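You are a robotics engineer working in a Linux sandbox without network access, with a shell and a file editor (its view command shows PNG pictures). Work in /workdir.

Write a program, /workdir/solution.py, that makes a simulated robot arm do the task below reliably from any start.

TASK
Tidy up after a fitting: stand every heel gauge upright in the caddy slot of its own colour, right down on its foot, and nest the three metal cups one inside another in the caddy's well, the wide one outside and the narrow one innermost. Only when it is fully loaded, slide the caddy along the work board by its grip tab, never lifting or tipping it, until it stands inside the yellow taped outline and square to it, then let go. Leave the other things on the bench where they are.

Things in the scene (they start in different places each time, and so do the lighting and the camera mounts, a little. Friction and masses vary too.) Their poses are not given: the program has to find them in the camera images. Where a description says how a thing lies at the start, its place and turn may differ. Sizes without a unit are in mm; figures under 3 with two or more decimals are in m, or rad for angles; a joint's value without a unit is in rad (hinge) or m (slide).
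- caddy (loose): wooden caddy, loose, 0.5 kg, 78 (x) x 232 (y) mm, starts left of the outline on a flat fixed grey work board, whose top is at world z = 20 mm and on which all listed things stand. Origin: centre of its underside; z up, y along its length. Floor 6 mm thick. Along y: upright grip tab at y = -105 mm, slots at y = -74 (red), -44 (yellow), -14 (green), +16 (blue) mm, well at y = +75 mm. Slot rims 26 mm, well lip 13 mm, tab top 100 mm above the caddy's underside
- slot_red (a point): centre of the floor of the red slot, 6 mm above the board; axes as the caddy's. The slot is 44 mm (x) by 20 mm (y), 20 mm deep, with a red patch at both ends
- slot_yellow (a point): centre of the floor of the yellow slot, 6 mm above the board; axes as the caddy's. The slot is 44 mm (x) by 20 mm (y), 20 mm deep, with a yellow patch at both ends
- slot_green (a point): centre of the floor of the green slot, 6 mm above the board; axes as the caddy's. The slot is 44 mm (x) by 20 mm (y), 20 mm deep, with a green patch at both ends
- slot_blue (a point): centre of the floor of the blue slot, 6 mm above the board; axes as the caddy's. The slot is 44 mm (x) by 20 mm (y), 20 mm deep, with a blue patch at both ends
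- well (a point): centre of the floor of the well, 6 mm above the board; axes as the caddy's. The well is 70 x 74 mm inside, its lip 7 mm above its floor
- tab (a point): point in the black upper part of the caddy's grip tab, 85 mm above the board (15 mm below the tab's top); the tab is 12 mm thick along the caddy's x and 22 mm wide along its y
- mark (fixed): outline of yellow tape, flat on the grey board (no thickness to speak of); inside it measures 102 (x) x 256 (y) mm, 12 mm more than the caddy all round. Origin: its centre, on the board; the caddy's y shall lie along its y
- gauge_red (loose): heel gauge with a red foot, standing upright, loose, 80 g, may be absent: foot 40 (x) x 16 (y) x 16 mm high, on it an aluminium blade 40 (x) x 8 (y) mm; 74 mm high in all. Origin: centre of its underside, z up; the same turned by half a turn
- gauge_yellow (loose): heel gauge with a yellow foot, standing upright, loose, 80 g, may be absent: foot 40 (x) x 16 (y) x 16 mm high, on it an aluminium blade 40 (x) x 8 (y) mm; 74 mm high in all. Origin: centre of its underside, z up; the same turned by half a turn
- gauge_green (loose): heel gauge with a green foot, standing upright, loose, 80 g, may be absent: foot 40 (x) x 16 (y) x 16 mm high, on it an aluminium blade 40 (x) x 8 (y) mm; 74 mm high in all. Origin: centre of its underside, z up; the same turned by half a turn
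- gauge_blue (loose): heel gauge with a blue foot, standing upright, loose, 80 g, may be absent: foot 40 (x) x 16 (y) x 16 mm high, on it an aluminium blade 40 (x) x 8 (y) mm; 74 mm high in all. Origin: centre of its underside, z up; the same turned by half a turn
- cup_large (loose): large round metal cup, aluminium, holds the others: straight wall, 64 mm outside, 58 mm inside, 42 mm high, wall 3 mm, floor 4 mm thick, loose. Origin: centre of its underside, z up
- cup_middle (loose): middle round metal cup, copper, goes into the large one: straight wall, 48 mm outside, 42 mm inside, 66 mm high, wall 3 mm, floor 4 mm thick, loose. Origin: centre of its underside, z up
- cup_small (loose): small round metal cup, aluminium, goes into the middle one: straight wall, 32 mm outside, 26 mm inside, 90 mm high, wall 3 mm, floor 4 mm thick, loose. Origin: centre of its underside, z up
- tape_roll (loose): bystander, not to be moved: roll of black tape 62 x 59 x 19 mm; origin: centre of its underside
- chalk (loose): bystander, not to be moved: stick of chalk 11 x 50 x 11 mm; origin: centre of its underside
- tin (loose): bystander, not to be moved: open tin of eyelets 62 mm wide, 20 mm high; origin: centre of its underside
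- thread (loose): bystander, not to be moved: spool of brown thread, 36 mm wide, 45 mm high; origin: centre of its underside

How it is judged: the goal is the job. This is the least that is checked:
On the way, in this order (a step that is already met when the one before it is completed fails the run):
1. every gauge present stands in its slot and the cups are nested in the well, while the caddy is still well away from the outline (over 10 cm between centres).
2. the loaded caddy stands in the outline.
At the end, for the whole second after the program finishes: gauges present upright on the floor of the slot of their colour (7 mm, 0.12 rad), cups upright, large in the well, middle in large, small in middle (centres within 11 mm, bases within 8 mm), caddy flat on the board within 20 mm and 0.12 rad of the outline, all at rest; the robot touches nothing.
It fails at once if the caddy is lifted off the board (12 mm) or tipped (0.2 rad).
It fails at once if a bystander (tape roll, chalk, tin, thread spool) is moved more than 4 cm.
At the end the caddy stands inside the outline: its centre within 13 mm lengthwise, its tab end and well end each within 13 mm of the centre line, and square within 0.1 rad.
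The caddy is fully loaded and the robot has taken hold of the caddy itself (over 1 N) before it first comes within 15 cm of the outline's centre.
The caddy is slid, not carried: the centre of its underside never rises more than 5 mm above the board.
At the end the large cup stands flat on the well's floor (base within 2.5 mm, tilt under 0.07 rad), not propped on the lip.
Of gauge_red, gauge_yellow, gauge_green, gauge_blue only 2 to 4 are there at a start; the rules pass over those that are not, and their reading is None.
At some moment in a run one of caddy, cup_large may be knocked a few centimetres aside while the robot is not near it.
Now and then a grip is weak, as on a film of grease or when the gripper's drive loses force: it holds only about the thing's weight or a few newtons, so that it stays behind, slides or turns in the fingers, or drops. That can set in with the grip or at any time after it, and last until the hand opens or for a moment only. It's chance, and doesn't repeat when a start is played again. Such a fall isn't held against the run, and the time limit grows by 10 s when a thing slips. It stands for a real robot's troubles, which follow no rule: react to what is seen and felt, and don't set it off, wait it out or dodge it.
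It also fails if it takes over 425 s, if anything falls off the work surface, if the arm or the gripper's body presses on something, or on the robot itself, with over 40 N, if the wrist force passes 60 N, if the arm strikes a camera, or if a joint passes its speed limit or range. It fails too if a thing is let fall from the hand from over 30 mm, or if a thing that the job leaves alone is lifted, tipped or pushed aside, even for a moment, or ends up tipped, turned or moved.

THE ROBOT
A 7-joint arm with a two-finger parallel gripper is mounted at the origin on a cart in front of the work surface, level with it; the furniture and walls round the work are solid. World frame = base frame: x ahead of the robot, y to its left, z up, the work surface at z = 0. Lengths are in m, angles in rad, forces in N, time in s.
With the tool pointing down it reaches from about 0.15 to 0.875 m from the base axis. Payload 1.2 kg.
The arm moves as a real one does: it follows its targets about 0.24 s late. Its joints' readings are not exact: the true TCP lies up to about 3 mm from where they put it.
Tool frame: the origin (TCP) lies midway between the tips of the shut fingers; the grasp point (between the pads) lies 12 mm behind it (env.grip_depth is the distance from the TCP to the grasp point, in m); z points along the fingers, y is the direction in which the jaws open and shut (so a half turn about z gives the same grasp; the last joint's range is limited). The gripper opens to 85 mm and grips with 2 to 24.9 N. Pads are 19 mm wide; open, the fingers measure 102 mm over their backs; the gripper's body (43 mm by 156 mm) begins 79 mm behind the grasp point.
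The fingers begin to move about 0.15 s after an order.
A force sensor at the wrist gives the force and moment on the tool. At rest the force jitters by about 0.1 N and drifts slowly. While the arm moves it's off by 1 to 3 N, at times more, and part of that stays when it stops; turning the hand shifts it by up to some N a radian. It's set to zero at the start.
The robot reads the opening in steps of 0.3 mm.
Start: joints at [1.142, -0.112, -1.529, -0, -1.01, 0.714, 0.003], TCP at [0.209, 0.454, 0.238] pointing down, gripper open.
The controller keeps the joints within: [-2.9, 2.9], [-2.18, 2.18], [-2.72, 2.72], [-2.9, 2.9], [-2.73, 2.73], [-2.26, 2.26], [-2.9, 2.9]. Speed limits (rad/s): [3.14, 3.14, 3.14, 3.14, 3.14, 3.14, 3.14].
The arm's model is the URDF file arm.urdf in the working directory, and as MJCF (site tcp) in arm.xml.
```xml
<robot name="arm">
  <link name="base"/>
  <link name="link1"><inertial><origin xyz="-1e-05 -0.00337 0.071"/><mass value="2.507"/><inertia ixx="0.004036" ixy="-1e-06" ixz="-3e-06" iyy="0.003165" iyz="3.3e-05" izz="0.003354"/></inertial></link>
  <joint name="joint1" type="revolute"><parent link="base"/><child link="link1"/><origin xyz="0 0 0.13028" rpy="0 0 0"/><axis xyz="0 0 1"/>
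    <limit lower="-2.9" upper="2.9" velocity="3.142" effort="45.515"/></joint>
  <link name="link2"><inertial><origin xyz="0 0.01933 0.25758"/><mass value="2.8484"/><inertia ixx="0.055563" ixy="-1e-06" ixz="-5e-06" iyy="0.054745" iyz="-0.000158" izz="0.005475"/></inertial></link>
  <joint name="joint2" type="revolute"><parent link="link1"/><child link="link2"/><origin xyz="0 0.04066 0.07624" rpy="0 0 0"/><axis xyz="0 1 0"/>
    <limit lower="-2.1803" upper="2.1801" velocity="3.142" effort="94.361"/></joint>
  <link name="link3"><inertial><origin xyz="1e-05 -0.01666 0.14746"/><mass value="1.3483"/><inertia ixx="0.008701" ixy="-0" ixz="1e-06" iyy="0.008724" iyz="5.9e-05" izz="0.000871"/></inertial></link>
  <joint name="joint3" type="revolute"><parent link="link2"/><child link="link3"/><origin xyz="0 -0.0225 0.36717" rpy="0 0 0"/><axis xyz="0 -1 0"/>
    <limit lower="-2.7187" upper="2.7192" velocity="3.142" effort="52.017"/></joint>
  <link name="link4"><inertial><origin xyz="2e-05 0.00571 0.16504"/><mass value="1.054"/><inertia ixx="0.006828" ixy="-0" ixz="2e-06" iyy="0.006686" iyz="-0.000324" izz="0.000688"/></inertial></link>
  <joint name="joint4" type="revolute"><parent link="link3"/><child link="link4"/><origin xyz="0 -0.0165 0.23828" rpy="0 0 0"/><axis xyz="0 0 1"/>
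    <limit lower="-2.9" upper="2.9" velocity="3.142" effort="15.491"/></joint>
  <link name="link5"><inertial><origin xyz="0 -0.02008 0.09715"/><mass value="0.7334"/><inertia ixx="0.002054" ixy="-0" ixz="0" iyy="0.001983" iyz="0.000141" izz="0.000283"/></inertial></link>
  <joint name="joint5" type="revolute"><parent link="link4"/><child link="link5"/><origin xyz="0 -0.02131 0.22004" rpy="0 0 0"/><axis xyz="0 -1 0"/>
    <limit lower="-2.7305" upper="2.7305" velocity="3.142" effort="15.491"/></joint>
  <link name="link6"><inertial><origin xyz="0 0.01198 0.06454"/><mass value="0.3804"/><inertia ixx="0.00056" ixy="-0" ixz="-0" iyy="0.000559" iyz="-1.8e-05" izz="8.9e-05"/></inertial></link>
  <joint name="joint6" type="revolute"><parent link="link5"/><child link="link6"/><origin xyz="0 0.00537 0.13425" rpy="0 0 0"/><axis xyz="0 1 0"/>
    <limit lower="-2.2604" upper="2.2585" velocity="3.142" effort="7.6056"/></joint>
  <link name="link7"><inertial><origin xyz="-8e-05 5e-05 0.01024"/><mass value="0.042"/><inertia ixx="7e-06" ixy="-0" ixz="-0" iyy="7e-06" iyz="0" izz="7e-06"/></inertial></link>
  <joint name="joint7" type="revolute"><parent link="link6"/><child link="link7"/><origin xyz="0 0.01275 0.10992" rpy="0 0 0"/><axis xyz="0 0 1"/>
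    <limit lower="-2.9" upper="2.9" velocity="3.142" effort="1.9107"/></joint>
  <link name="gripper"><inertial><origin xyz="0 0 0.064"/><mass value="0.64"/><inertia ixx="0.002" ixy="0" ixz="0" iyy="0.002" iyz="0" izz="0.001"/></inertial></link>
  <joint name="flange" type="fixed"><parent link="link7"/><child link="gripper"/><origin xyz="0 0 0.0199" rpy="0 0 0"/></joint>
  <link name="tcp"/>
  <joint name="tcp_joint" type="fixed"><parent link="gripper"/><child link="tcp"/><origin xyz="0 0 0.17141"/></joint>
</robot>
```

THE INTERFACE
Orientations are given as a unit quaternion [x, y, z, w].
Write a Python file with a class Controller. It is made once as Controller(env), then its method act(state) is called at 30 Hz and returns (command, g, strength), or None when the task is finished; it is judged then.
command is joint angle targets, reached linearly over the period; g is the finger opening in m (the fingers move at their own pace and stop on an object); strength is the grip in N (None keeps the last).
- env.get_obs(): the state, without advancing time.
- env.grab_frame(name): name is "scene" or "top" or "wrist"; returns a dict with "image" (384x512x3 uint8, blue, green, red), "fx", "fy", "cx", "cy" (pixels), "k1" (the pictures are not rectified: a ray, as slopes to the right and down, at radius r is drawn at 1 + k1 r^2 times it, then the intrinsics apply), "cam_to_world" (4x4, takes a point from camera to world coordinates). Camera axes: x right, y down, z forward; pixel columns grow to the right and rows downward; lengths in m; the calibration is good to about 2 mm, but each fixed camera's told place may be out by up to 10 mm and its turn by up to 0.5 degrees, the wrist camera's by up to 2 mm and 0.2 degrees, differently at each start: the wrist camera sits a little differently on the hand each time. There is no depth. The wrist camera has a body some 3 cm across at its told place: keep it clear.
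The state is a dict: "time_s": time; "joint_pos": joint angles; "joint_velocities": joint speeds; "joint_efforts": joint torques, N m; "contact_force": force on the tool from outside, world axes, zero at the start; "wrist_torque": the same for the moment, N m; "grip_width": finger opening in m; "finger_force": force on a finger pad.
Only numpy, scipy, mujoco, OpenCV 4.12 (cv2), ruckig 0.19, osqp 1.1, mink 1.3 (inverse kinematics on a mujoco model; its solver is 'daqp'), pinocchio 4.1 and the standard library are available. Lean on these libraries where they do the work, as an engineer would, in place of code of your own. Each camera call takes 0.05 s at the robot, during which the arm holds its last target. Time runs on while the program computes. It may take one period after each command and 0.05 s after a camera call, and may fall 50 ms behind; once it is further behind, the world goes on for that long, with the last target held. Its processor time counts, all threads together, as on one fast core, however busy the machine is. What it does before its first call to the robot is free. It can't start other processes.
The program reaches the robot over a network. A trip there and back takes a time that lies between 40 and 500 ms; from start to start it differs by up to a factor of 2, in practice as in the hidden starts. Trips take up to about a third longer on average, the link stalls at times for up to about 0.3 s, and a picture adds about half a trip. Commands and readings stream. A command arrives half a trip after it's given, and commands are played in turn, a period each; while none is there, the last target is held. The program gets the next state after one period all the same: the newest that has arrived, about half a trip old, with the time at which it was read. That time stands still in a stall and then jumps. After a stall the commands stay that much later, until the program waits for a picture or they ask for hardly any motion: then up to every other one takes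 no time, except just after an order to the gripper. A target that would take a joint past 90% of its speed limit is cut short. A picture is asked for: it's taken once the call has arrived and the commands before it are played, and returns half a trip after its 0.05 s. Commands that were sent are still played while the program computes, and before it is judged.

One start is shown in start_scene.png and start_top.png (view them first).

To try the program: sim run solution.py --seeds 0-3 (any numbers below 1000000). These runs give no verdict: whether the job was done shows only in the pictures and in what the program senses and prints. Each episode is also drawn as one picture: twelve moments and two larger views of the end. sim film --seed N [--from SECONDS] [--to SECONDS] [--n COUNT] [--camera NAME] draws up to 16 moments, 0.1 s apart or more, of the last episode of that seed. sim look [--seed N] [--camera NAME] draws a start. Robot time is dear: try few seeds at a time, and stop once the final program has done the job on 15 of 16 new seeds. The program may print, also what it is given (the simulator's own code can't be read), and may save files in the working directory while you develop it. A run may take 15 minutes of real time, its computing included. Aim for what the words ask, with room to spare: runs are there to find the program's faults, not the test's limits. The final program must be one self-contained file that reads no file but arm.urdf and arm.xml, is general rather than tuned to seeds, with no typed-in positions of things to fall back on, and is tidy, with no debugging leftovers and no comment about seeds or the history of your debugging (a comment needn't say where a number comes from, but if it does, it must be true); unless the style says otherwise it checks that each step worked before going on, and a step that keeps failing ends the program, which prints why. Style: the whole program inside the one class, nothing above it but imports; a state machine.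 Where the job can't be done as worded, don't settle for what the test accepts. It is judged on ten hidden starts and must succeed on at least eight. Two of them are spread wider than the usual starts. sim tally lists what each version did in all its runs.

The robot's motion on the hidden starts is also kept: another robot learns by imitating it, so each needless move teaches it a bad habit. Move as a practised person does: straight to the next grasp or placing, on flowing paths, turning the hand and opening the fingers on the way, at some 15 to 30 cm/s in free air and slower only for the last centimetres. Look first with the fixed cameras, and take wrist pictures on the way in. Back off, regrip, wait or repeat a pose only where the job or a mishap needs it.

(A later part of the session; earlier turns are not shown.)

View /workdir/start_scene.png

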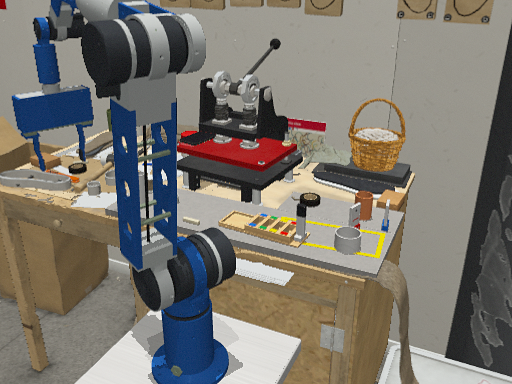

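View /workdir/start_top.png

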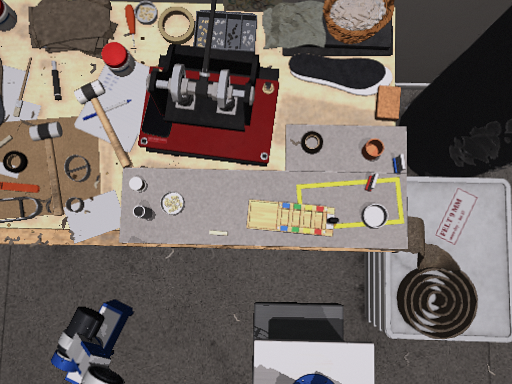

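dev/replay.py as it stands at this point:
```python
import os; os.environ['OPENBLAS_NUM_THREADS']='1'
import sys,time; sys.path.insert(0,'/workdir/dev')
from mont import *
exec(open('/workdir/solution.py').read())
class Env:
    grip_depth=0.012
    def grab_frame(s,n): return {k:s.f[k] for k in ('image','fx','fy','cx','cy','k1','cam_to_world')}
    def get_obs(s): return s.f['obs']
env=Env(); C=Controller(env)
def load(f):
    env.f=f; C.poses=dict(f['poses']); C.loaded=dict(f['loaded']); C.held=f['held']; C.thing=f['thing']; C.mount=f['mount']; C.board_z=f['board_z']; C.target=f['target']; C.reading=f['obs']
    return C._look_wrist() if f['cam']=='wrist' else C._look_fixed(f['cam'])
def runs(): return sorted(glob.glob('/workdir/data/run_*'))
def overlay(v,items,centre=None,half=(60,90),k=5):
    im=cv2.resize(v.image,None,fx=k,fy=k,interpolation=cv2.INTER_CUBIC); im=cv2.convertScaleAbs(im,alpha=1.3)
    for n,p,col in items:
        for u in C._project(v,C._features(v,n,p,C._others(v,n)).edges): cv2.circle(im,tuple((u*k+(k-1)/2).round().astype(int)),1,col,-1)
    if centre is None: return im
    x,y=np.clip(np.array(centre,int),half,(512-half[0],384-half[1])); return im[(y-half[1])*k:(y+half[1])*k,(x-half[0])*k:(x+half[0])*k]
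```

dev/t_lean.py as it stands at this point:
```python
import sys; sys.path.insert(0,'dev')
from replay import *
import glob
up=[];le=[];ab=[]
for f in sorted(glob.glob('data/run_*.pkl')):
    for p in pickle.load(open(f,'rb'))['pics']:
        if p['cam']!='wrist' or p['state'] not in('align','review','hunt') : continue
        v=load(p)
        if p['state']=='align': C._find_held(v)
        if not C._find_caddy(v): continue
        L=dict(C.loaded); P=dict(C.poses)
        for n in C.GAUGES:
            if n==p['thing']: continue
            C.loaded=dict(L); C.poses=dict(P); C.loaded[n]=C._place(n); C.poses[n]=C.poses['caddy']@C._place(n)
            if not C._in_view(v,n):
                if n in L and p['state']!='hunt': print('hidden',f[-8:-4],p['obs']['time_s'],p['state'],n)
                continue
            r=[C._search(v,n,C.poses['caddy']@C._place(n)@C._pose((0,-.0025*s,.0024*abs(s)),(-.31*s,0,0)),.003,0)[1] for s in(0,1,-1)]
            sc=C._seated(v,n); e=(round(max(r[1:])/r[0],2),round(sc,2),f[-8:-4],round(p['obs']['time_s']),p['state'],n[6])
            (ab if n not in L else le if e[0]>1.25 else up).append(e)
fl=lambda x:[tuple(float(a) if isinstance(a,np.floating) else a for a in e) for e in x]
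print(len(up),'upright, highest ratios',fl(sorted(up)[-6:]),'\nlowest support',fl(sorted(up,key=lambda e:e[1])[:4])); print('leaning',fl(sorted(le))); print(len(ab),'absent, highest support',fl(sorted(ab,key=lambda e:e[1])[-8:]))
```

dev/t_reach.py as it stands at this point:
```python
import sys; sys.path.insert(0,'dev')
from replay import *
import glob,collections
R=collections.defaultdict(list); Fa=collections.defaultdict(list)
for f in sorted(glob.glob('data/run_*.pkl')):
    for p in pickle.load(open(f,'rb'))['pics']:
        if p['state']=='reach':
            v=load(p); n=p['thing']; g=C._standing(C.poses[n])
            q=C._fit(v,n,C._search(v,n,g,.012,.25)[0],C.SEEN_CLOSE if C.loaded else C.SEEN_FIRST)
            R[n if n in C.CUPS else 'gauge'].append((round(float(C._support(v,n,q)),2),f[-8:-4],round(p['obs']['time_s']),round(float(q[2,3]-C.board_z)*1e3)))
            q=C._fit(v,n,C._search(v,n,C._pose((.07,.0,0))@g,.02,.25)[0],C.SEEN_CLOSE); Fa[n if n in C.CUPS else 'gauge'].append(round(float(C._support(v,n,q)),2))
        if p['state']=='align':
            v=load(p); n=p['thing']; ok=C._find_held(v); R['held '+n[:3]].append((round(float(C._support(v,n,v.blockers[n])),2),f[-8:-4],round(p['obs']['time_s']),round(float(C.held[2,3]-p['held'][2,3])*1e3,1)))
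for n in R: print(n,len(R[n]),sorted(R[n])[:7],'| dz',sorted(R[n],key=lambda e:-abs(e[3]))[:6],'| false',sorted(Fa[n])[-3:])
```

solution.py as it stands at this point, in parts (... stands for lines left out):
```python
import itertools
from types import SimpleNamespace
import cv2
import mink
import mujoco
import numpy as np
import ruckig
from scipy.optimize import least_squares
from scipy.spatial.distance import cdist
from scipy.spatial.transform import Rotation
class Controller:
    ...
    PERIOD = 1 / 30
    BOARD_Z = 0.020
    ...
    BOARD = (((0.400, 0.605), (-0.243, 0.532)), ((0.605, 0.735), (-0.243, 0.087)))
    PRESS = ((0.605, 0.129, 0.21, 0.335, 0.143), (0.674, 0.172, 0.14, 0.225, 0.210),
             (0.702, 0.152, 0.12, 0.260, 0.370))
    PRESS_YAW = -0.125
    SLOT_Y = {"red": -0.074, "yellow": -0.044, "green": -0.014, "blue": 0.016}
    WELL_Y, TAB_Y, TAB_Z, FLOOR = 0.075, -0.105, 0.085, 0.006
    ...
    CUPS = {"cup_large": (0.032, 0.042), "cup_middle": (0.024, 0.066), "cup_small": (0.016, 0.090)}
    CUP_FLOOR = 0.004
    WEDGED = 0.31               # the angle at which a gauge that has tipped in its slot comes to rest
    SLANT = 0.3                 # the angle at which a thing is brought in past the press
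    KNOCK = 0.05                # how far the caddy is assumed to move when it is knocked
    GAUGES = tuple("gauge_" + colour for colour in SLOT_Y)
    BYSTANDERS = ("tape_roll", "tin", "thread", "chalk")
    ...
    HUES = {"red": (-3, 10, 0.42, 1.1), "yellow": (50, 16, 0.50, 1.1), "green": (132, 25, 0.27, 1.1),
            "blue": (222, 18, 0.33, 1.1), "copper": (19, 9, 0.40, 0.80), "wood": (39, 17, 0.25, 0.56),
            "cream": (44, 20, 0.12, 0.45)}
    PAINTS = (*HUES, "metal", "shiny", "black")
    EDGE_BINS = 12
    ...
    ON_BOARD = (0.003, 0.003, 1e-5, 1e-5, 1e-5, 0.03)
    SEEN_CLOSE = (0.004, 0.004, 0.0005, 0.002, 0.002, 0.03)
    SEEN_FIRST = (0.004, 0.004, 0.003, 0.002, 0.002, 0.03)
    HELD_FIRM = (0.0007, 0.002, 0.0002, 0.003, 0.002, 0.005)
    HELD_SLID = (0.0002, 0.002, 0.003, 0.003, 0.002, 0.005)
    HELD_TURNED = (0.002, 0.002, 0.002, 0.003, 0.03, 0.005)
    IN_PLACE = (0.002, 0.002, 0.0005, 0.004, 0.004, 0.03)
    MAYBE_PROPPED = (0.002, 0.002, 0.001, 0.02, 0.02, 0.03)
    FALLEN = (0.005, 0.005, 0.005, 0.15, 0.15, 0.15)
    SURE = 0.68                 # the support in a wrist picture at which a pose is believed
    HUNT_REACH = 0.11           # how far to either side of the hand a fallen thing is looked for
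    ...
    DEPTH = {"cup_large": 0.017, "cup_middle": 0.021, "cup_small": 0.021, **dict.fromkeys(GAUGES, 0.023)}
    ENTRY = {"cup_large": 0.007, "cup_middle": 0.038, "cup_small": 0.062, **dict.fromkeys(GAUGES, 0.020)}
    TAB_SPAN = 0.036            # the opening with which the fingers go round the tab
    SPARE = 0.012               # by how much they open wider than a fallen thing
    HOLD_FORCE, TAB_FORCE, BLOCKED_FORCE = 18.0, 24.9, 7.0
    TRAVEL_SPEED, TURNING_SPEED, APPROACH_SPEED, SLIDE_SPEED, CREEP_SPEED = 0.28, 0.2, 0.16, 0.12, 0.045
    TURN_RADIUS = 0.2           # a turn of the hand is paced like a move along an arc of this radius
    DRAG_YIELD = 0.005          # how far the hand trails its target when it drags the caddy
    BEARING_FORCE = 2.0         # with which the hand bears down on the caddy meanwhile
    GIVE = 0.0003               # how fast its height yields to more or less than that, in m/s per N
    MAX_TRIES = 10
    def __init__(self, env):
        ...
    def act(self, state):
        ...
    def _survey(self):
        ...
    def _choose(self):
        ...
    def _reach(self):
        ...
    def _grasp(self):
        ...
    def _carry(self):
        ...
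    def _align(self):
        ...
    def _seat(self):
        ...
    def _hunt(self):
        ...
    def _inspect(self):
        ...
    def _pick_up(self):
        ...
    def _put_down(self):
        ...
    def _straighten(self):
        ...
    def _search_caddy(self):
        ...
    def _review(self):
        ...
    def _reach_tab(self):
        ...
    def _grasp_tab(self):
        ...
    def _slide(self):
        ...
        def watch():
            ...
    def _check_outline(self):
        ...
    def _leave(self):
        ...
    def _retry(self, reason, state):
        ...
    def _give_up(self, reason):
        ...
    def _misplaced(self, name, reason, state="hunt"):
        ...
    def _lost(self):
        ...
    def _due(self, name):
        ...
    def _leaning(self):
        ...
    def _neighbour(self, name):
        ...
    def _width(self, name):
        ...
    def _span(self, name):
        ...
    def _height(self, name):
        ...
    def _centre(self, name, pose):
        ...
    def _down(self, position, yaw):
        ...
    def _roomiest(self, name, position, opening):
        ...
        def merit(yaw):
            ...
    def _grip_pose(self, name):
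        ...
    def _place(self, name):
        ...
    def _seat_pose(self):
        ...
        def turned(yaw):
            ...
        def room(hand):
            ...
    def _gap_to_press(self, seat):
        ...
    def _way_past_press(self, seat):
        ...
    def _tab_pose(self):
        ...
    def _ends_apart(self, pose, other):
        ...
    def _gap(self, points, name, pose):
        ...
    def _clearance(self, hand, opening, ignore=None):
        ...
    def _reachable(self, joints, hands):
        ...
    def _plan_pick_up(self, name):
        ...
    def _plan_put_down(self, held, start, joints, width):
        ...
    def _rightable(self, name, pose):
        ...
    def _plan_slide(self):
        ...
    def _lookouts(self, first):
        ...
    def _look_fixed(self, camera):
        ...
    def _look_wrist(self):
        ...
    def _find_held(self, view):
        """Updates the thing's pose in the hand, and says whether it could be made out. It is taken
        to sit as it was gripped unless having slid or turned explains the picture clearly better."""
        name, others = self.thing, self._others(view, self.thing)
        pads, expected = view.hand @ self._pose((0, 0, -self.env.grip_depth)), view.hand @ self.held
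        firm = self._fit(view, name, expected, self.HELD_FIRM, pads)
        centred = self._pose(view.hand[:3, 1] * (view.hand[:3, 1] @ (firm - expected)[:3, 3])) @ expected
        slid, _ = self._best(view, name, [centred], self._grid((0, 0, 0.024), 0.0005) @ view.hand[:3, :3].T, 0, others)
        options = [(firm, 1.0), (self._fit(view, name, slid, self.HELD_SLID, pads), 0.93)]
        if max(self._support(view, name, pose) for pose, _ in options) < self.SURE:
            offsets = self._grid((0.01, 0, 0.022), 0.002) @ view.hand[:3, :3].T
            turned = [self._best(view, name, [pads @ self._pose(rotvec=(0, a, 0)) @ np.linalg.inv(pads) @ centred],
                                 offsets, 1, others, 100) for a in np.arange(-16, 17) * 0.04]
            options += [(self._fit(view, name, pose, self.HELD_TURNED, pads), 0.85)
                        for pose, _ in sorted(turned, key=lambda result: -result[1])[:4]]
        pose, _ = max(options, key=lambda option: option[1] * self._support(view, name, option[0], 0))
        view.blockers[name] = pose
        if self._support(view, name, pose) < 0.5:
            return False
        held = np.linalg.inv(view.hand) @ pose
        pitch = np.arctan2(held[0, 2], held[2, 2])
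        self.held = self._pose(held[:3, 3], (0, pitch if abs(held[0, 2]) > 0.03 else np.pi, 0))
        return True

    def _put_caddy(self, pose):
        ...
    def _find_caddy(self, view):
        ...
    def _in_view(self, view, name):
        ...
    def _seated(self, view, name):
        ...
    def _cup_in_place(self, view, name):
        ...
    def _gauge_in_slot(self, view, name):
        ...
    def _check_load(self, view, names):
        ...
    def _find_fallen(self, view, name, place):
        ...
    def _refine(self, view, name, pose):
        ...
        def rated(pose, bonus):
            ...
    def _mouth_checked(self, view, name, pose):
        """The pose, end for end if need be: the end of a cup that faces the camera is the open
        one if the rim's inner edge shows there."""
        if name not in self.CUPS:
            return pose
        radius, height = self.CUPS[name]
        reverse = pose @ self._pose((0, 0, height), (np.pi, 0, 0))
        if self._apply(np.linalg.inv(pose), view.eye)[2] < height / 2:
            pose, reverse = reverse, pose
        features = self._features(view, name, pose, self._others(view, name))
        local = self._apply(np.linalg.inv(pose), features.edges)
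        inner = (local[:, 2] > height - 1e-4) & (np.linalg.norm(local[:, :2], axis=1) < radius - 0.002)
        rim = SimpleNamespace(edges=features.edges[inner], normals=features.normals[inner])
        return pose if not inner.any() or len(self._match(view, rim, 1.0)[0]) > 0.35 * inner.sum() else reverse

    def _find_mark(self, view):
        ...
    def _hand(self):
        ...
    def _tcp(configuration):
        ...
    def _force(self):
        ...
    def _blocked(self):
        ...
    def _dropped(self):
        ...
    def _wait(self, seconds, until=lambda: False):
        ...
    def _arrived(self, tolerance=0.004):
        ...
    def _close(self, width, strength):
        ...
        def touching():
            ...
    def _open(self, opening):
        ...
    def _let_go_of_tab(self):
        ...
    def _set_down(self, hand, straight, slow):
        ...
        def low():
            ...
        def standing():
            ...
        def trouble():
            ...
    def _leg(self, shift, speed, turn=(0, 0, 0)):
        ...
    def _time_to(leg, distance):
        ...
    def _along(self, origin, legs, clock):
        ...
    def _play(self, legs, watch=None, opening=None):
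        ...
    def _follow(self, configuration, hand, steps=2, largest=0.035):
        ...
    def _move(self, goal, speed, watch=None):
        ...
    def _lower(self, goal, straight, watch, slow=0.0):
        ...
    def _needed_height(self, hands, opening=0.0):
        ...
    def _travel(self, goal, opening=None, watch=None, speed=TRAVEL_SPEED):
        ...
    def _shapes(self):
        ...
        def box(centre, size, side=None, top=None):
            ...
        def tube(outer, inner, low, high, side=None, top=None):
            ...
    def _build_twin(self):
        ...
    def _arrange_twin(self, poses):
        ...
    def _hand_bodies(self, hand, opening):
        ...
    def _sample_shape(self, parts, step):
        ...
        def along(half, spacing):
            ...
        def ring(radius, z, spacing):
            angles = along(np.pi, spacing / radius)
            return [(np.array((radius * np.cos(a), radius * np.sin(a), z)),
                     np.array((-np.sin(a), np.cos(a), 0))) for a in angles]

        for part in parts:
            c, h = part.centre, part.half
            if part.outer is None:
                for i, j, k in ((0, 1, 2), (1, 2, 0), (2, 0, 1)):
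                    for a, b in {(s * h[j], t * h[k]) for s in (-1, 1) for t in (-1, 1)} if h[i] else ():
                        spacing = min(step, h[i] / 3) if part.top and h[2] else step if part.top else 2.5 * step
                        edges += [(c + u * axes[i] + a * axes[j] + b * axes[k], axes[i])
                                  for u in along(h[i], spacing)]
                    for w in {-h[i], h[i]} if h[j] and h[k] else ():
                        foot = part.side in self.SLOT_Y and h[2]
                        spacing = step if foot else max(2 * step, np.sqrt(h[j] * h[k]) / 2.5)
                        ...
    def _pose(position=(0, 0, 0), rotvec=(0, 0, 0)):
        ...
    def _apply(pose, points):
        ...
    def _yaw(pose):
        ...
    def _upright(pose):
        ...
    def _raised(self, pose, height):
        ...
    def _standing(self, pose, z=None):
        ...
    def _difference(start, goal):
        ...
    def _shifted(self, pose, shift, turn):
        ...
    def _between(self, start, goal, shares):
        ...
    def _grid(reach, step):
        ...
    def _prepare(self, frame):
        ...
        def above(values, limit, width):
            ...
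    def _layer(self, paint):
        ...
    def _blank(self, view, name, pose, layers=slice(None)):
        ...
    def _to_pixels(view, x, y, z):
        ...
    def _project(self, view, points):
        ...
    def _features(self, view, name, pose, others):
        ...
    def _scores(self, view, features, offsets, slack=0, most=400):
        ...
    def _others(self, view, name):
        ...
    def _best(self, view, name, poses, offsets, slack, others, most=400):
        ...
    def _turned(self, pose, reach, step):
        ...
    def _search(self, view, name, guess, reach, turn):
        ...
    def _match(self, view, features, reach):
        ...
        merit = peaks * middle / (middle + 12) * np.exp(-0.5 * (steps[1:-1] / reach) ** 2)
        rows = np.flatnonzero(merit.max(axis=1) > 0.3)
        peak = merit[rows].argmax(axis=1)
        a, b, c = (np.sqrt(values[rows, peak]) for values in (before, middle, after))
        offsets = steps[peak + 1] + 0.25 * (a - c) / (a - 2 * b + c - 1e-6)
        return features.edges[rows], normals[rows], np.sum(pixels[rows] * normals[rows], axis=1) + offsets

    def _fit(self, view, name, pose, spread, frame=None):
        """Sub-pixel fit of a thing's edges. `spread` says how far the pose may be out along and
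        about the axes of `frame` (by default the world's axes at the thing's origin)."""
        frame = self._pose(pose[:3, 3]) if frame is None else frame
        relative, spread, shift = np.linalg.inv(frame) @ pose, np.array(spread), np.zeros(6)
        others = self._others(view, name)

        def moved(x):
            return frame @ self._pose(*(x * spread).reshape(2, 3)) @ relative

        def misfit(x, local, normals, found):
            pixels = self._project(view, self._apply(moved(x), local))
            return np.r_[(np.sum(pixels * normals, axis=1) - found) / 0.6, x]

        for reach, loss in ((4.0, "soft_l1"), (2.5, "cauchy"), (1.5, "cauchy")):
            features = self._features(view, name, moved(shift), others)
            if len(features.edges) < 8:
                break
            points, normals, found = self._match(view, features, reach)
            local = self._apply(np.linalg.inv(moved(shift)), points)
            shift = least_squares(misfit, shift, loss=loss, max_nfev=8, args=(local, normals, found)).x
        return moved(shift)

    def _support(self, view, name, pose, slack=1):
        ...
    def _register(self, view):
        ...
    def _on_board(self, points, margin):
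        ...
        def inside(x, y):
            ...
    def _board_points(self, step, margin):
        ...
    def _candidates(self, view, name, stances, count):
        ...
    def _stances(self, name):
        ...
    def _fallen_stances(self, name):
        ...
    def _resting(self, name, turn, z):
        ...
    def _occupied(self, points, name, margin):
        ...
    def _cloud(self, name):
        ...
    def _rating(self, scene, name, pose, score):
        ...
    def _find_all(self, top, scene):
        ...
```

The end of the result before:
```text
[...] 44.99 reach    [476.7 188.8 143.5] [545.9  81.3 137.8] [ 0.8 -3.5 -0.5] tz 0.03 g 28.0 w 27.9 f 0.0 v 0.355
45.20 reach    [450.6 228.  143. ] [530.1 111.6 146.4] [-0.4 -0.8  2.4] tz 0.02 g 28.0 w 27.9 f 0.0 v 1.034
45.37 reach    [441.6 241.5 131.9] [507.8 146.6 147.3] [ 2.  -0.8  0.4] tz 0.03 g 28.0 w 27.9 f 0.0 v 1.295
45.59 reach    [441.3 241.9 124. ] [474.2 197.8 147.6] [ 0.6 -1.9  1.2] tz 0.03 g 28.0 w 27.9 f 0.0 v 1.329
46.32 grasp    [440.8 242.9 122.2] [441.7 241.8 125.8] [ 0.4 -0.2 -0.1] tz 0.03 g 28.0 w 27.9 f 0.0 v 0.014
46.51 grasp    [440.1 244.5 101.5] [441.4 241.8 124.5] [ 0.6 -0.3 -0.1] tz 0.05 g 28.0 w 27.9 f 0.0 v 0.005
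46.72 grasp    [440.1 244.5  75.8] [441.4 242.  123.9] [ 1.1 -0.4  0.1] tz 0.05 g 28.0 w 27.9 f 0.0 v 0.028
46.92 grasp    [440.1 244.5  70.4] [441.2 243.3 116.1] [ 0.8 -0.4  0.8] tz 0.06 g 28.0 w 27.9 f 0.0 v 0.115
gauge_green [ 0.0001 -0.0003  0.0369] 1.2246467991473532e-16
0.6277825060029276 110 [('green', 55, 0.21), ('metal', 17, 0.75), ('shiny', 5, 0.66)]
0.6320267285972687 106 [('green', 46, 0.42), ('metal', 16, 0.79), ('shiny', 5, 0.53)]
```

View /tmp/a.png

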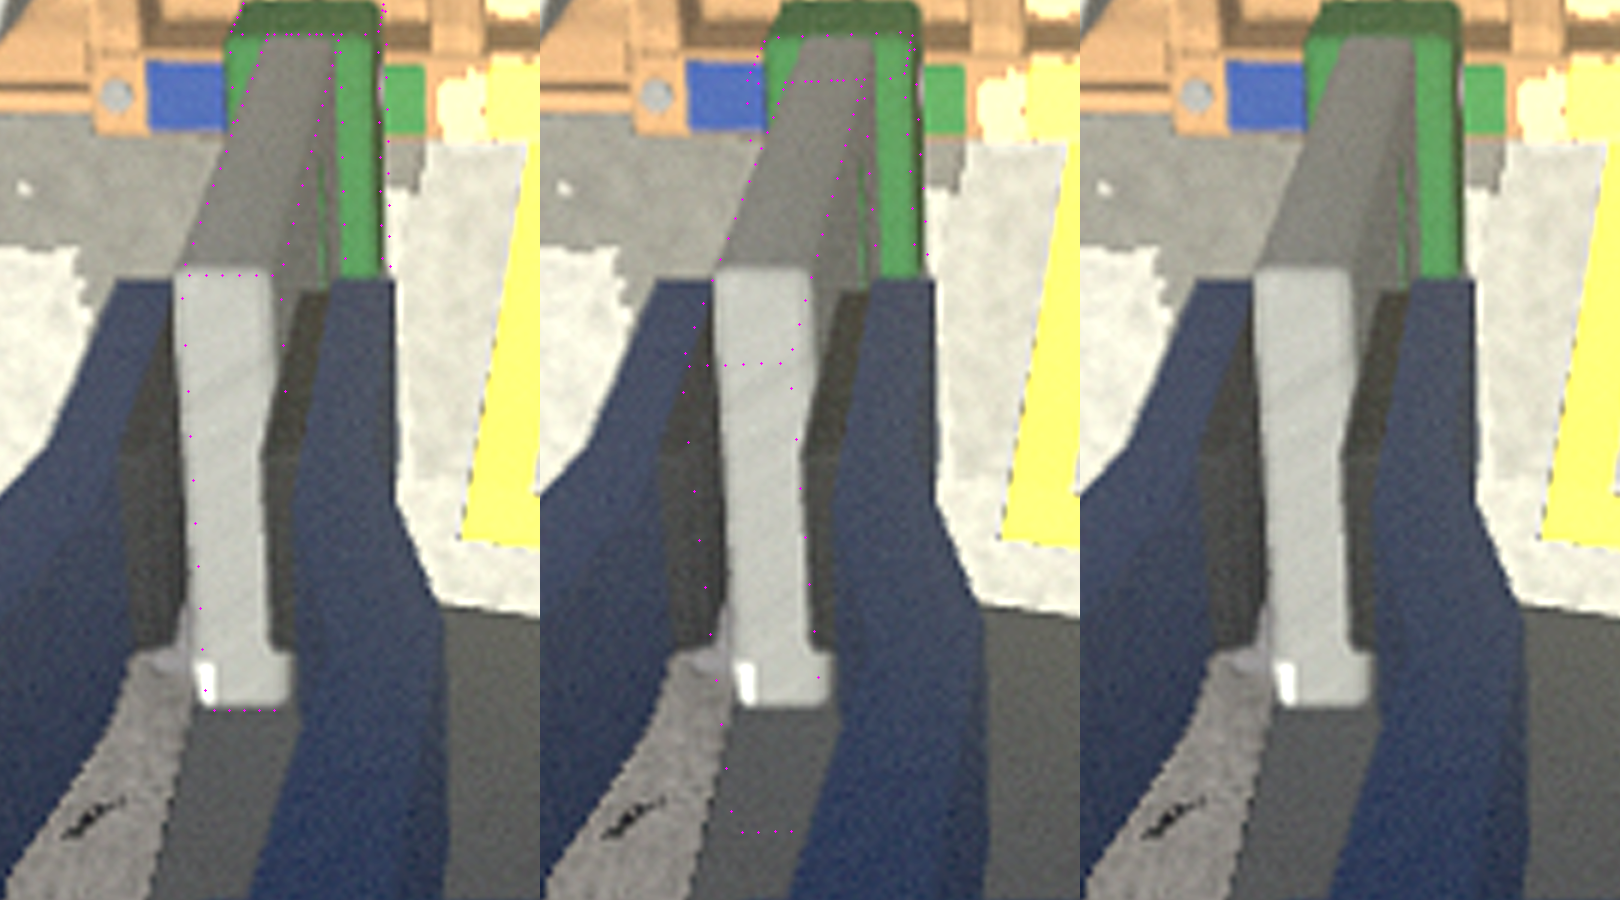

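```bash
cd /workdir && python - <<'E'
exec(open('dev/ed.py').read())
rep('''                        foot = part.side in self.SLOT_Y and h[2]
                        spacing = step if foot else''','''                        ledge = part.side in self.SLOT_Y and i == 2 and w > 0       # the top of a gauge's foot
                        spacing = step if ledge else''')
save()
E
cat > dev/t_held.py <<'E'
import sys; sys.path.insert(0,'dev')
from replay import *
import glob
rows=[]
for f in sorted(glob.glob('data/run_*.pkl')):
    for p in pickle.load(open(f,'rb'))['pics']:
        if p['state']!='align' or abs(p['held'][0,2])>.03 or p['obs']['grip_width']<.004: continue
        v=load(p); n=p['thing']; e=v.hand@C.held; pads=v.hand@C._pose((0,0,-.012)); firm=C._fit(v,n,e,C.HELD_FIRM,pads); a=C._support(v,n,firm,0)
        best=(0,0)
        for dz in (-.018,-.014,-.01,-.006,.006,.01,.014,.018):
            q=C._fit(v,n,C._pose(v.hand[:3,2]*dz)@firm,C.HELD_SLID,pads); d=(np.linalg.inv(v.hand)@q-C.held)[2,3]
            if abs(d)>.003: best=max(best,(C._support(v,n,q,0),d))
        rows.append((round(float(best[0]/a),2),round(float(best[1]*1e3)),round(float(a),2),round(float(C._support(v,n,firm)),2),f[-8:-4],round(p['obs']['time_s']),n))
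for r in sorted(rows,reverse=True)[:24]: print(r)
E
python dev/t_held.py; python dev/t_lean.py; python dev/t_reach.py | tail -2
```

```text
(1.29, 22, 0.25, 0.39, '0320', 84, 'gauge_blue')
(1.25, -15, 0.31, 0.5, '69ba', 84, 'gauge_yellow')
(1.25, -15, 0.31, 0.44, '69ba', 22, 'gauge_yellow')
(1.16, -5, 0.31, 0.44, '69ba', 56, 'gauge_yellow')
(1.11, -9, 0.28, 0.42, '0320', 65, 'gauge_green')
(1.1, 21, 0.34, 0.55, 'd1cb', 86, 'gauge_green')
(1.1, 3, 0.59, 0.77, '8002', 32, 'gauge_green')
(1.09, -5, 0.57, 0.77, '73c2', 61, 'gauge_blue')
(1.05, 10, 0.59, 0.74, 'd1cb', 77, 'gauge_yellow')
(1.04, 6, 0.57, 0.75, '2472', 67, 'gauge_blue')
(1.03, 8, 0.59, 0.74, 'd1cb', 47, 'gauge_red')
(1.03, 6, 0.64, 0.8, 'b78b', 42, 'gauge_red')
(1.03, 4, 0.57, 0.75, '2472', 49, 'gauge_yellow')
(1.03, -7, 0.59, 0.74, 'd1cb', 56, 'gauge_yellow')
(1.02, 4, 0.59, 0.75, 'd1cb', 106, 'gauge_green')
(1.0, -4, 0.43, 0.61, 'd1cb', 28, 'cup_small')
(1.0, -5, 0.65, 0.83, '0320', 80, 'gauge_blue')
(1.0, -10, 0.45, 0.64, '73c2', 52, 'gauge_yellow')
(0.99, -4, 0.6, 0.77, '769b', 48, 'gauge_green')
(0.99, -5, 0.65, 0.78, '769b', 39, 'gauge_yellow')
(0.99, -6, 0.66, 0.85, 'e8de', 102, 'gauge_blue')
(0.99, -6, 0.61, 0.78, '8002', 9, 'gauge_red')
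(0.99, -7, 0.64, 0.79, '0320', 51, 'gauge_yellow')
(0.98, -7, 0.61, 0.76, '2472', 58, 'gauge_green')
hidden 8002 31.8 align gauge_yellow
95 upright, highest ratios [(0.73, 0.97, '8002', 18, 'align', 'r'), (0.75, 0.92, '8002', 75, 'hunt', 'y'), (0.76, 0.96, '8002', 60, 'hunt', 'r'), (0.79, 0.93, '0320', 86, 'align', 'r'), (0.8, 0.93, '8002', 60, 'hunt', 'y'), (0.83, 0.59, 'd1cb', 116, 'hunt', 'r')] 
lowest support [(0.65, 0.59, 'd1cb', 88, 'hunt', 'r'), (0.83, 0.59, 'd1cb', 116, 'hunt', 'r'), (0.52, 0.63, 'd1cb', 115, 'align', 'r'), (0.56, 0.66, 'd1cb', 106, 'align', 'r')]
leaning [(1.33, 0.9, '896b', 52, 'align', 'g'), (1.35, 0.72, 'd1cb', 88, 'hunt', 'y'), (1.54, 0.91, 'd1cb', 106, 'align', 'y'), (1.69, 0.93, 'd1cb', 115, 'align', 'y'), (1.7, 0.92, 'd1cb', 116, 'hunt', 'y'), (1.74, 0.9, 'd1cb', 115, 'align', 'g'), (1.94, 0.91, '896b', 54, 'align', 'g'), (2.56, 0.92, '896b', 56, 'align', 'g'), (3.25, 0.88, 'd1cb', 116, 'hunt', 'g'), (3.5, 0.94, 'd607', 46, 'align', 'y')]
358 absent, highest support [(1.6, 0.31, '0320', 71, 'align', 'b'), (2.63, 0.31, '2472', 40, 'align', 'b'), (2.0, 0.32, 'e8de', 84, 'align', 'b'), (2.29, 0.32, 'd1cb', 47, 'align', 'b'), (0.58, 0.34, '8a52', 18, 'align', 'r'), (1.7, 0.35, '896b', 21, 'align', 'r'), (1.5, 0.42, '7b97', 39, 'align', 'b'), (1.11, 0.43, '2472', 21, 'align', 'r')]
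gauge 63 [(0.36, 'b78b', 77, 0), (0.43, '8002', 73, 0), (0.56, '69ba', 29, 0), (0.57, '69ba', 63, 0), (0.61, '69ba', 92, 0), (0.83, '8002', 28, 10), (0.84, '8002', 44, 0)] | dz [(0.83, '8002', 28, 10), (0.96, '8a52', 79, 6), (0.9, '896b', 39, 3), (0.88, 'd607', 42, 3), (0.85, '8002', 90, 3), (0.97, 'd1cb', 82, 2)] | false [0.5, 0.6, 0.64]
held gau 70 [(0.41, '9288', 38, 0.0), (0.54, '69ba', 56, -6.9), (0.54, 'd1cb', 115, 7.3), (0.55, 'cf85', 37, 0.2), (0.61, '69ba', 84, -0.5), (0.62, '69ba', 22, -5.0), (0.63, '896b', 56, -0.1)] | dz [(0.65, '0320', 65, -17.9), (0.74, 'd1cb', 86, 13.8), (0.54, 'd1cb', 115, 7.3), (0.54, '69ba', 56, -6.9), (0.62, '69ba', 22, -5.0), (0.82, '8002', 32, 4.7)] | false []
```

```bash
cd /workdir && cat > dev/t_held.py <<'E'
import sys; sys.path.insert(0,'dev')
from replay import *
import glob
rows=[]
def cross(v,n,q):
    F=C._features(v,n,q,C._others(v,n)); k=np.abs(F.normals[:,1])>.8
    return len(C._match(v,SimpleNamespace(edges=F.edges[k],normals=F.normals[k]),1.0)[0])/max(k.sum(),1) if k.any() else 0
for f in sorted(glob.glob('data/run_*.pkl')):
    for p in pickle.load(open(f,'rb'))['pics']:
        if p['state']!='align' or abs(p['held'][0,2])>.03 or p['obs']['grip_width']<.004: continue
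        v=load(p); n=p['thing']; C.held=C._pose((0,0,C._height(n)-C.DEPTH[n]),(0,np.pi,0)); e=v.hand@C.held; pads=v.hand@C._pose((0,0,-.012)); firm=C._fit(v,n,e,C.HELD_FIRM,pads); a=C._support(v,n,firm,0); ca=cross(v,n,firm)
        best=(0,0,0,0)
        for dz in (-.018,-.014,-.01,-.006,-.004,.004,.006,.01,.014,.018):
            q=C._fit(v,n,C._pose(v.hand[:3,2]*dz)@firm,C.HELD_SLID,pads); d=(np.linalg.inv(v.hand)@q-C.held)[2,3]
            if abs(d)>.003: s=C._support(v,n,q,0); c=cross(v,n,q); best=max(best,(s*c,d,s,c))
        rows.append((round(float(best[0]/(a*ca+1e-6)),2),round(float(best[1]*1e3)),'firm %.2f %.2f'%(a,ca),'other %.2f %.2f'%best[2:],f[-8:-4],round(p['obs']['time_s']),n))
for r in sorted(rows,reverse=True)[:30]: print(r)
E
python dev/t_held.py
```

```text
(4.84, 15, 'firm 0.24 0.17', 'other 0.33 0.60', '0320', 84, 'gauge_blue')
(2.88, -8, 'firm 0.26 0.20', 'other 0.29 0.50', '69ba', 84, 'gauge_yellow')
(2.05, 3, 'firm 0.22 0.24', 'other 0.23 0.47', '69ba', 22, 'gauge_yellow')
(1.92, -8, 'firm 0.23 0.30', 'other 0.25 0.53', '69ba', 56, 'gauge_yellow')
(1.57, 3, 'firm 0.59 0.47', 'other 0.64 0.67', '8002', 32, 'gauge_green')
(1.13, -10, 'firm 0.34 0.30', 'other 0.34 0.33', 'd1cb', 86, 'gauge_green')
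(1.1, 4, 'firm 0.57 0.53', 'other 0.59 0.57', '2472', 49, 'gauge_yellow')
(1.07, -3, 'firm 0.28 0.57', 'other 0.27 0.63', '0320', 65, 'gauge_green')
(1.06, -3, 'firm 0.52 0.50', 'other 0.51 0.54', '73c2', 33, 'cup_small')
(1.05, 3, 'firm 0.61 0.70', 'other 0.61 0.73', '2472', 58, 'gauge_green')
(1.0, -4, 'firm 0.43 0.58', 'other 0.43 0.58', 'd1cb', 28, 'cup_small')
(0.96, 6, 'firm 0.57 0.72', 'other 0.60 0.67', '2472', 67, 'gauge_blue')
(0.93, -3, 'firm 0.63 0.73', 'other 0.59 0.73', 'd607', 10, 'gauge_red')
(0.93, -4, 'firm 0.62 0.70', 'other 0.58 0.69', '8a52', 45, 'gauge_yellow')
(0.92, -3, 'firm 0.61 0.62', 'other 0.57 0.60', '73c2', 21, 'cup_middle')
(0.92, -5, 'firm 0.62 0.73', 'other 0.59 0.70', '8002', 48, 'gauge_blue')
(0.89, 4, 'firm 0.59 0.77', 'other 0.58 0.70', '2472', 40, 'gauge_red')
(0.89, -7, 'firm 0.64 0.69', 'other 0.63 0.62', '0320', 51, 'gauge_yellow')
(0.89, -8, 'firm 0.57 0.83', 'other 0.62 0.67', '73c2', 61, 'gauge_blue')
(0.87, 4, 'firm 0.59 0.87', 'other 0.61 0.73', 'd1cb', 106, 'gauge_green')
(0.87, -4, 'firm 0.64 0.90', 'other 0.58 0.86', '2473', 46, 'gauge_green')
(0.87, -5, 'firm 0.66 0.83', 'other 0.66 0.72', 'e8de', 102, 'gauge_blue')
(0.86, 9, 'firm 0.59 0.70', 'other 0.59 0.60', 'd1cb', 56, 'gauge_yellow')
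(0.85, 6, 'firm 0.64 0.77', 'other 0.66 0.63', 'b78b', 42, 'gauge_red')
(0.83, 10, 'firm 0.59 0.80', 'other 0.62 0.63', 'd1cb', 77, 'gauge_yellow')
(0.83, -5, 'firm 0.66 0.76', 'other 0.63 0.66', '0320', 40, 'gauge_red')
(0.81, 8, 'firm 0.59 0.77', 'other 0.61 0.60', 'd1cb', 47, 'gauge_red')
(0.8, -4, 'firm 0.60 0.90', 'other 0.59 0.72', '769b', 48, 'gauge_green')
(0.77, -5, 'firm 0.65 0.76', 'other 0.64 0.59', '769b', 39, 'gauge_yellow')
(0.76, -6, 'firm 0.61 0.73', 'other 0.60 0.57', '8002', 9, 'gauge_red')
```

```bash
cd /workdir && cp solution.py dev/v4.py && python - <<'E'
exec(open('dev/ed.py').read())
rep("shift = least_squares(misfit, shift, loss=loss, max_nfev=8, args=(local, normals, found)).x","shift = least_squares(misfit, shift, bounds=(-4, 4), loss=loss, max_nfev=8, args=(local, normals, found)).x")
save()
E
python dev/t_held.py | head -16; cat > dev/t_cmp.py <<'E'
# compares what two versions make of the saved align pictures
import sys; sys.path.insert(0,'dev')
import replay; from replay import *
import glob
ns={}; exec(open(sys.argv[1]).read(),ns); A=replay.C; B=ns['Controller'](env); rows=[]; tilt=[]; T=[0,0]
for f in sorted(glob.glob('data/run_*.pkl')):
    for p in pickle.load(open(f,'rb'))['pics']:
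        if p['state']!='align' or abs(p['held'][0,2])>.03 or p['obs']['grip_width']<.004: continue
        S=[]
        for i,K in enumerate((A,B)):
            replay.C=K; v=load(p); t=time.process_time(); ok=K._find_held(v); ok2=K._find_caddy(v); K._check_load(v,K.loaded); T[i]+=time.process_time()-t; K.width=K._width(K.thing)
            S.append(K.poses['caddy']@K._place(K.thing)@np.linalg.inv(K.held))
            if K is A and 'cup_large' in K.loaded and ok2:
                q=K.poses['cup_large']
                for _ in range(2): q=K._fit(v,'cup_large',q,K.MAYBE_PROPPED)
                tilt.append((round(float(np.arccos(q[2,2])),3),len(K.loaded)))
        d=(S[0]-S[1])[:3,3]*1e3; rows.append((round(float(np.abs(d).max()),1),d.round(1).tolist(),f[-8:-4],round(p['obs']['time_s']),p['thing']))
for r in sorted(rows,reverse=True)[:14]: print(r)
print(len(rows),'median',np.median([r[0] for r in rows]),'cpu',np.array(T)/len(rows)); print(sorted(tilt)[-12:])
E
python dev/t_cmp.py dev/v4.py; python dev/t_reach.py
```

```text
(3.1, -11, 'firm 0.26 0.20', 'other 0.23 0.69', '0320', 84, 'gauge_blue')
(1.86, -5, 'firm 0.25 0.25', 'other 0.33 0.35', '69ba', 84, 'gauge_yellow')
(1.81, -6, 'firm 0.34 0.20', 'other 0.37 0.33', 'd1cb', 86, 'gauge_green')
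(1.72, -3, 'firm 0.45 0.42', 'other 0.52 0.62', '73c2', 23, 'cup_middle')
(1.64, 4, 'firm 0.59 0.47', 'other 0.64 0.70', '8002', 32, 'gauge_green')
(1.57, -6, 'firm 0.26 0.24', 'other 0.27 0.35', '69ba', 22, 'gauge_yellow')
(1.43, -5, 'firm 0.23 0.35', 'other 0.24 0.47', '69ba', 56, 'gauge_yellow')
(1.4, -4, 'firm 0.44 0.44', 'other 0.55 0.49', '73c2', 21, 'cup_middle')
(1.19, -4, 'firm 0.44 0.51', 'other 0.47 0.56', '73c2', 11, 'cup_large')
(1.08, 3, 'firm 0.57 0.53', 'other 0.58 0.57', '2472', 49, 'gauge_yellow')
(0.98, -4, 'firm 0.62 0.70', 'other 0.58 0.72', '8a52', 45, 'gauge_yellow')
(0.9, -6, 'firm 0.50 0.50', 'other 0.49 0.46', '73c2', 33, 'cup_small')
(0.86, 4, 'firm 0.57 0.72', 'other 0.59 0.60', '2472', 67, 'gauge_blue')
(0.82, 3, 'firm 0.59 0.80', 'other 0.58 0.67', 'd1cb', 77, 'gauge_yellow')
(0.81, 5, 'firm 0.65 0.77', 'other 0.64 0.63', 'b78b', 42, 'gauge_red')
(0.79, -4, 'firm 0.65 0.76', 'other 0.62 0.62', '769b', 39, 'gauge_yellow')
(15.6, [-0.8, -1.2, 15.6], '0320', 65, 'gauge_green')
(12.7, [12.7, -3.1, -0.1], 'd1cb', 86, 'gauge_green')
(10.2, [-2.0, 0.3, -10.2], '69ba', 22, 'gauge_yellow')
(6.4, [-3.8, 1.2, -6.4], '73c2', 21, 'cup_middle')
(4.9, [4.9, 0.4, -2.8], '69ba', 56, 'gauge_yellow')
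(1.2, [0.4, 0.4, 1.2], '69ba', 84, 'gauge_yellow')
(0.9, [-0.3, 0.2, -0.9], 'd607', 15, 'gauge_red')
(0.7, [0.7, -0.3, -0.2], 'b78b', 31, 'cup_small')
(0.6, [0.0, 0.0, -0.6], '9288', 29, 'cup_small')
(0.5, [0.0, -0.0, 0.5], 'a387', 41, 'gauge_green')
(0.5, [-0.1, 0.1, -0.5], '8002', 9, 'gauge_red')
(0.4, [0.1, -0.1, 0.4], '8002', 48, 'gauge_blue')
(0.3, [0.3, -0.1, 0.0], 'a387', 30, 'cup_small')
(0.3, [0.2, -0.3, -0.2], '73c2', 33, 'cup_small')
110 median 0.0 cpu [0.147 0.136]
[(0.016, 2), (0.017, 4), (0.018, 1), (0.018, 5), (0.018, 6), (0.021, 5), (0.026, 4), (0.028, 3), (0.03, 4), (0.061, 2), (0.077, 2), (0.078, 2)]
cup_large 16 [(0.86, '2472', 6, -2), (0.88, '0320', 4, -2), (0.92, '73c2', 6, -2), (0.93, 'b78b', 6, -2), (0.94, '896b', 6, -1), (0.95, '8a52', 5, -1), (0.95, '9288', 5, -4)] | dz [(0.97, '2473', 6, -4), (0.95, '9288', 5, -4), (0.95, 'cf85', 5, -3), (0.97, '769b', 6, -3), (0.98, '7b97', 6, -3), (0.88, '0320', 4, -2)] | false [0.46, 0.47, 0.49]
held cup 46 [(0.67, '73c2', 21, -6.1), (0.72, '2472', 29, 0.0), (0.74, '2472', 11, -0.2), (0.75, '0320', 30, -0.1), (0.77, '896b', 11, 0.0), (0.77, '896b', 32, -0.1), (0.77, 'd1cb', 28, -1.1)] | dz [(0.67, '73c2', 21, -6.1), (0.77, 'd1cb', 28, -1.1), (0.86, '2473', 29, 0.8), (0.84, '9288', 29, 0.8), (0.87, '6599', 17, -0.8), (0.85, 'cf85', 27, 0.8)] | false []
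cup_middle 18 [(0.69, 'e8de', 41, -2), (0.75, 'e8de', 36, -2), (0.93, '2472', 16, -2), (0.94, '0320', 14, -2), (0.96, '896b', 17, -2), (0.96, 'd1cb', 13, -2), (0.97, 'a387', 16, -2)] | dz [(0.94, '0320', 14, -2), (0.93, '2472', 16, -2), (0.98, '2473', 15, -2), (0.98, '9288', 14, -2), (0.99, '6599', 22, -2), (0.98, 'cf85', 14, -2)] | false [0.2, 0.21, 0.21]
cup_small 15 [(0.83, '2472', 26, -2), (0.83, '896b', 28, -2), (0.87, '0320', 25, -2), (0.87, 'cf85', 24, -1), (0.88, 'b78b', 26, -2), (0.91, '8a52', 23, -2), (0.91, '9288', 25, -1)] | dz [(0.87, '0320', 25, -2), (0.83, '2472', 26, -2), (0.94, '2473', 25, -2), (0.99, 'e8de', 56, -2), (0.88, 'b78b', 26, -2), (0.94, 'd1cb', 24, -2)] | false [0.47, 0.48, 0.49]
gauge 63 [(0.36, 'b78b', 77, 0), (0.43, '8002', 73, 0), (0.55, '69ba', 29, 0), (0.57, '69ba', 63, 0), (0.61, '69ba', 92, 0), (0.83, '8002', 28, 2), (0.84, '8002', 44, 0)] | dz [(0.96, 'd1cb', 82, 2), (0.9, '896b', 39, 2), (0.95, '8a52', 32, 2), (0.95, '8a52', 79, 2), (0.88, 'd607', 42, 2), (0.83, '8002', 28, 2)] | false [0.5, 0.51, 0.55]
held gau 70 [(0.37, '9288', 38, 0.0), (0.45, '0320', 67, 0.0), (0.53, '69ba', 56, -14.9), (0.54, 'd1cb', 115, 7.6), (0.55, 'cf85', 37, 0.3), (0.58, '69ba', 22, -15.0), (0.59, '69ba', 84, 0.7)] | dz [(0.58, '69ba', 22, -15.0), (0.53, '69ba', 56, -14.9), (0.65, 'd1cb', 86, 11.3), (0.54, 'd1cb', 115, 7.6), (0.82, '8002', 32, 4.7), (0.66, '0320', 65, -3.6)] | false []
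```

```bash
cd /workdir && python - <<'E'
exec(open('dev/ed.py').read())
between('''        name, others = self.thing, self._others(view, self.thing)''','''        view.blockers[name] = pose''','''        def merit(pose):
            features = self._features(view, name, pose, others)
            return self._support(view, name, pose, 0) * self._share_seen(view, features, np.abs(features.normals[:, 1]) > 0.8)

        def best(pose, reach, step, slack=0, most=400):
            return self._best(view, name, [pose], self._grid(reach, step) @ view.hand[:3, :3].T, slack, others, most)

        name, others = self.thing, self._others(view, self.thing)
        pads = view.hand @ self._pose((0, 0, -self.env.grip_depth))
        centred, _ = best(view.hand @ self.held, (0, 0.004, 0), 0.0005)
        slid, _ = best(centred, (0, 0, 0.024), 0.0005)
        options = [(self._fit(view, name, centred, self.HELD_FIRM, pads), 1.0),
                   (self._fit(view, name, slid, self.HELD_SLID, pads), 0.8)]
        if max(self._support(view, name, pose) for pose, _ in options) < self.SURE:
            turned = [best(pads @ self._pose(rotvec=(0, a, 0)) @ np.linalg.inv(pads) @ centred,
                           (0.01, 0, 0.022), 0.002, 1, 100) for a in np.arange(-16, 17) * 0.04]
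            options += [(self._fit(view, name, pose, self.HELD_TURNED, pads), 0.65)
                        for pose, _ in sorted(turned, key=lambda result: -result[1])[:6]]
        pose, _ = max(options, key=lambda option: option[1] * merit(option[0]))
''')
rep('''It is taken
        to sit as it was gripped unless having slid or turned explains the picture clearly better."""''','''It is taken
        to sit as it was gripped unless having slid or turned explains the picture clearly better,
        above all the edges that run across the picture."""''')
rep('''        rim = SimpleNamespace(edges=features.edges[inner], normals=features.normals[inner])
        return pose if not inner.any() or len(self._match(view, rim, 1.0)[0]) > 0.35 * inner.sum() else reverse
''','''        return pose if not inner.any() or self._share_seen(view, features, inner) > 0.35 else reverse
''')
rep('''    def _fit(self, view''','''    def _share_seen(self, view, features, chosen):
        """The share of the chosen edge points at which the picture has an edge."""
        subset = SimpleNamespace(edges=features.edges[chosen], normals=features.normals[chosen])
        return len(self._match(view, subset, 1.0)[0]) / chosen.sum() if chosen.any() else 0.0

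    def _fit(self, view''')
save()
E
cat > dev/t_held2.py <<'E'
import sys; sys.path.insert(0,'dev')
from replay import *
import glob,collections
rng=np.random.default_rng(0); out=[]; errs=collections.defaultdict(list)
for f in sorted(glob.glob('data/run_*.pkl')):
    for p in pickle.load(open(f,'rb'))['pics']:
        if p['state']!='align' or p['obs']['grip_width']<.004: continue
        v=load(p); n=p['thing']; nom=C._pose((0,0,C._height(n)-C.DEPTH[n]),(0,np.pi,0)); C.held=nom; ok=C._find_held(v); h=C.held; sup=C._support(v,n,v.blockers[n])
        if not ok or abs(h[2,3]-nom[2,3])>.0015 or abs(h[0,3])>.0016 or sup<.7: print(f[-8:-4],round(p['obs']['time_s']),n,ok,((h-nom)[:3,3]*1e3).round(1),'pitch %.2f sup %.2f'%(h[0,2],sup))
        else:
            # pretend it was gripped higher up, so that it seems to have slid
            dz=rng.uniform(.003,.02); v=load(p); C.held=C._pose((0,0,-dz))@nom; C._find_held(v); errs[n[:5]].append((round(float(abs(C.held-h)[:3,3].max()*1e3),1),round(dz*1e3)))
for n,e in errs.items(): print(n,len(e),sorted(e,reverse=True)[:10])
E
python dev/t_held2.py
```

```text
0320 65 gauge_green True [25.4 -0.  -9.1] pitch -0.43 sup 0.65
0320 67 gauge_green True [26.2  0.2 -7.6] pitch -0.43 sup 0.67
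0320 71 gauge_green True [ 37.9  -0.2 -14.2] pitch -0.59 sup 0.58
0320 84 gauge_blue True [24.8  0.1 -7.8] pitch -0.42 sup 0.68
0320 86 gauge_blue True [24.6 -0.  -8.5] pitch -0.42 sup 0.69
d1cb 86 gauge_green True [ 0.3 -1.1  0. ] pitch 0.00 sup 0.57
896b 44 gauge_green True [ 0.7 -0.5  3. ] pitch 0.00 sup 0.89
896b 56 gauge_blue True [ 1.6 -0.4 -0.1] pitch 0.00 sup 0.63
69ba 22 gauge_yellow True [-28.2   5.2 -35.3] pitch 0.60 sup 0.65
69ba 56 gauge_yellow True [ 34.8   1.1 -14.8] pitch -0.52 sup 0.53
69ba 84 gauge_yellow True [  2.3   1.3 -12.7] pitch -0.13 sup 0.55
8002 32 gauge_green True [0.4 1.5 4.6] pitch 0.00 sup 0.82
a387 41 gauge_green True [0.6 0.5 0.8] pitch 0.00 sup 0.66
cup_l 15 [(6.9, 7), (4.7, 6), (2.6, 13), (2.5, 20), (0.1, 20), (0.1, 19), (0.1, 14), (0.1, 12), (0.1, 9), (0.1, 8)]
cup_m 17 [(1.0, 19), (0.3, 19), (0.2, 15), (0.2, 11), (0.1, 20), (0.1, 19), (0.1, 14), (0.1, 13), (0.1, 10), (0.1, 8)]
cup_s 14 [(0.7, 14), (0.7, 3), (0.6, 16), (0.4, 20), (0.4, 18), (0.4, 15), (0.4, 12), (0.4, 8), (0.3, 18), (0.3, 11)]
gauge 54 [(7.9, 8), (4.9, 5), (3.8, 4), (2.9, 5), (2.8, 16), (1.6, 18), (1.4, 18), (1.4, 14), (1.4, 13), (1.1, 15)]
```

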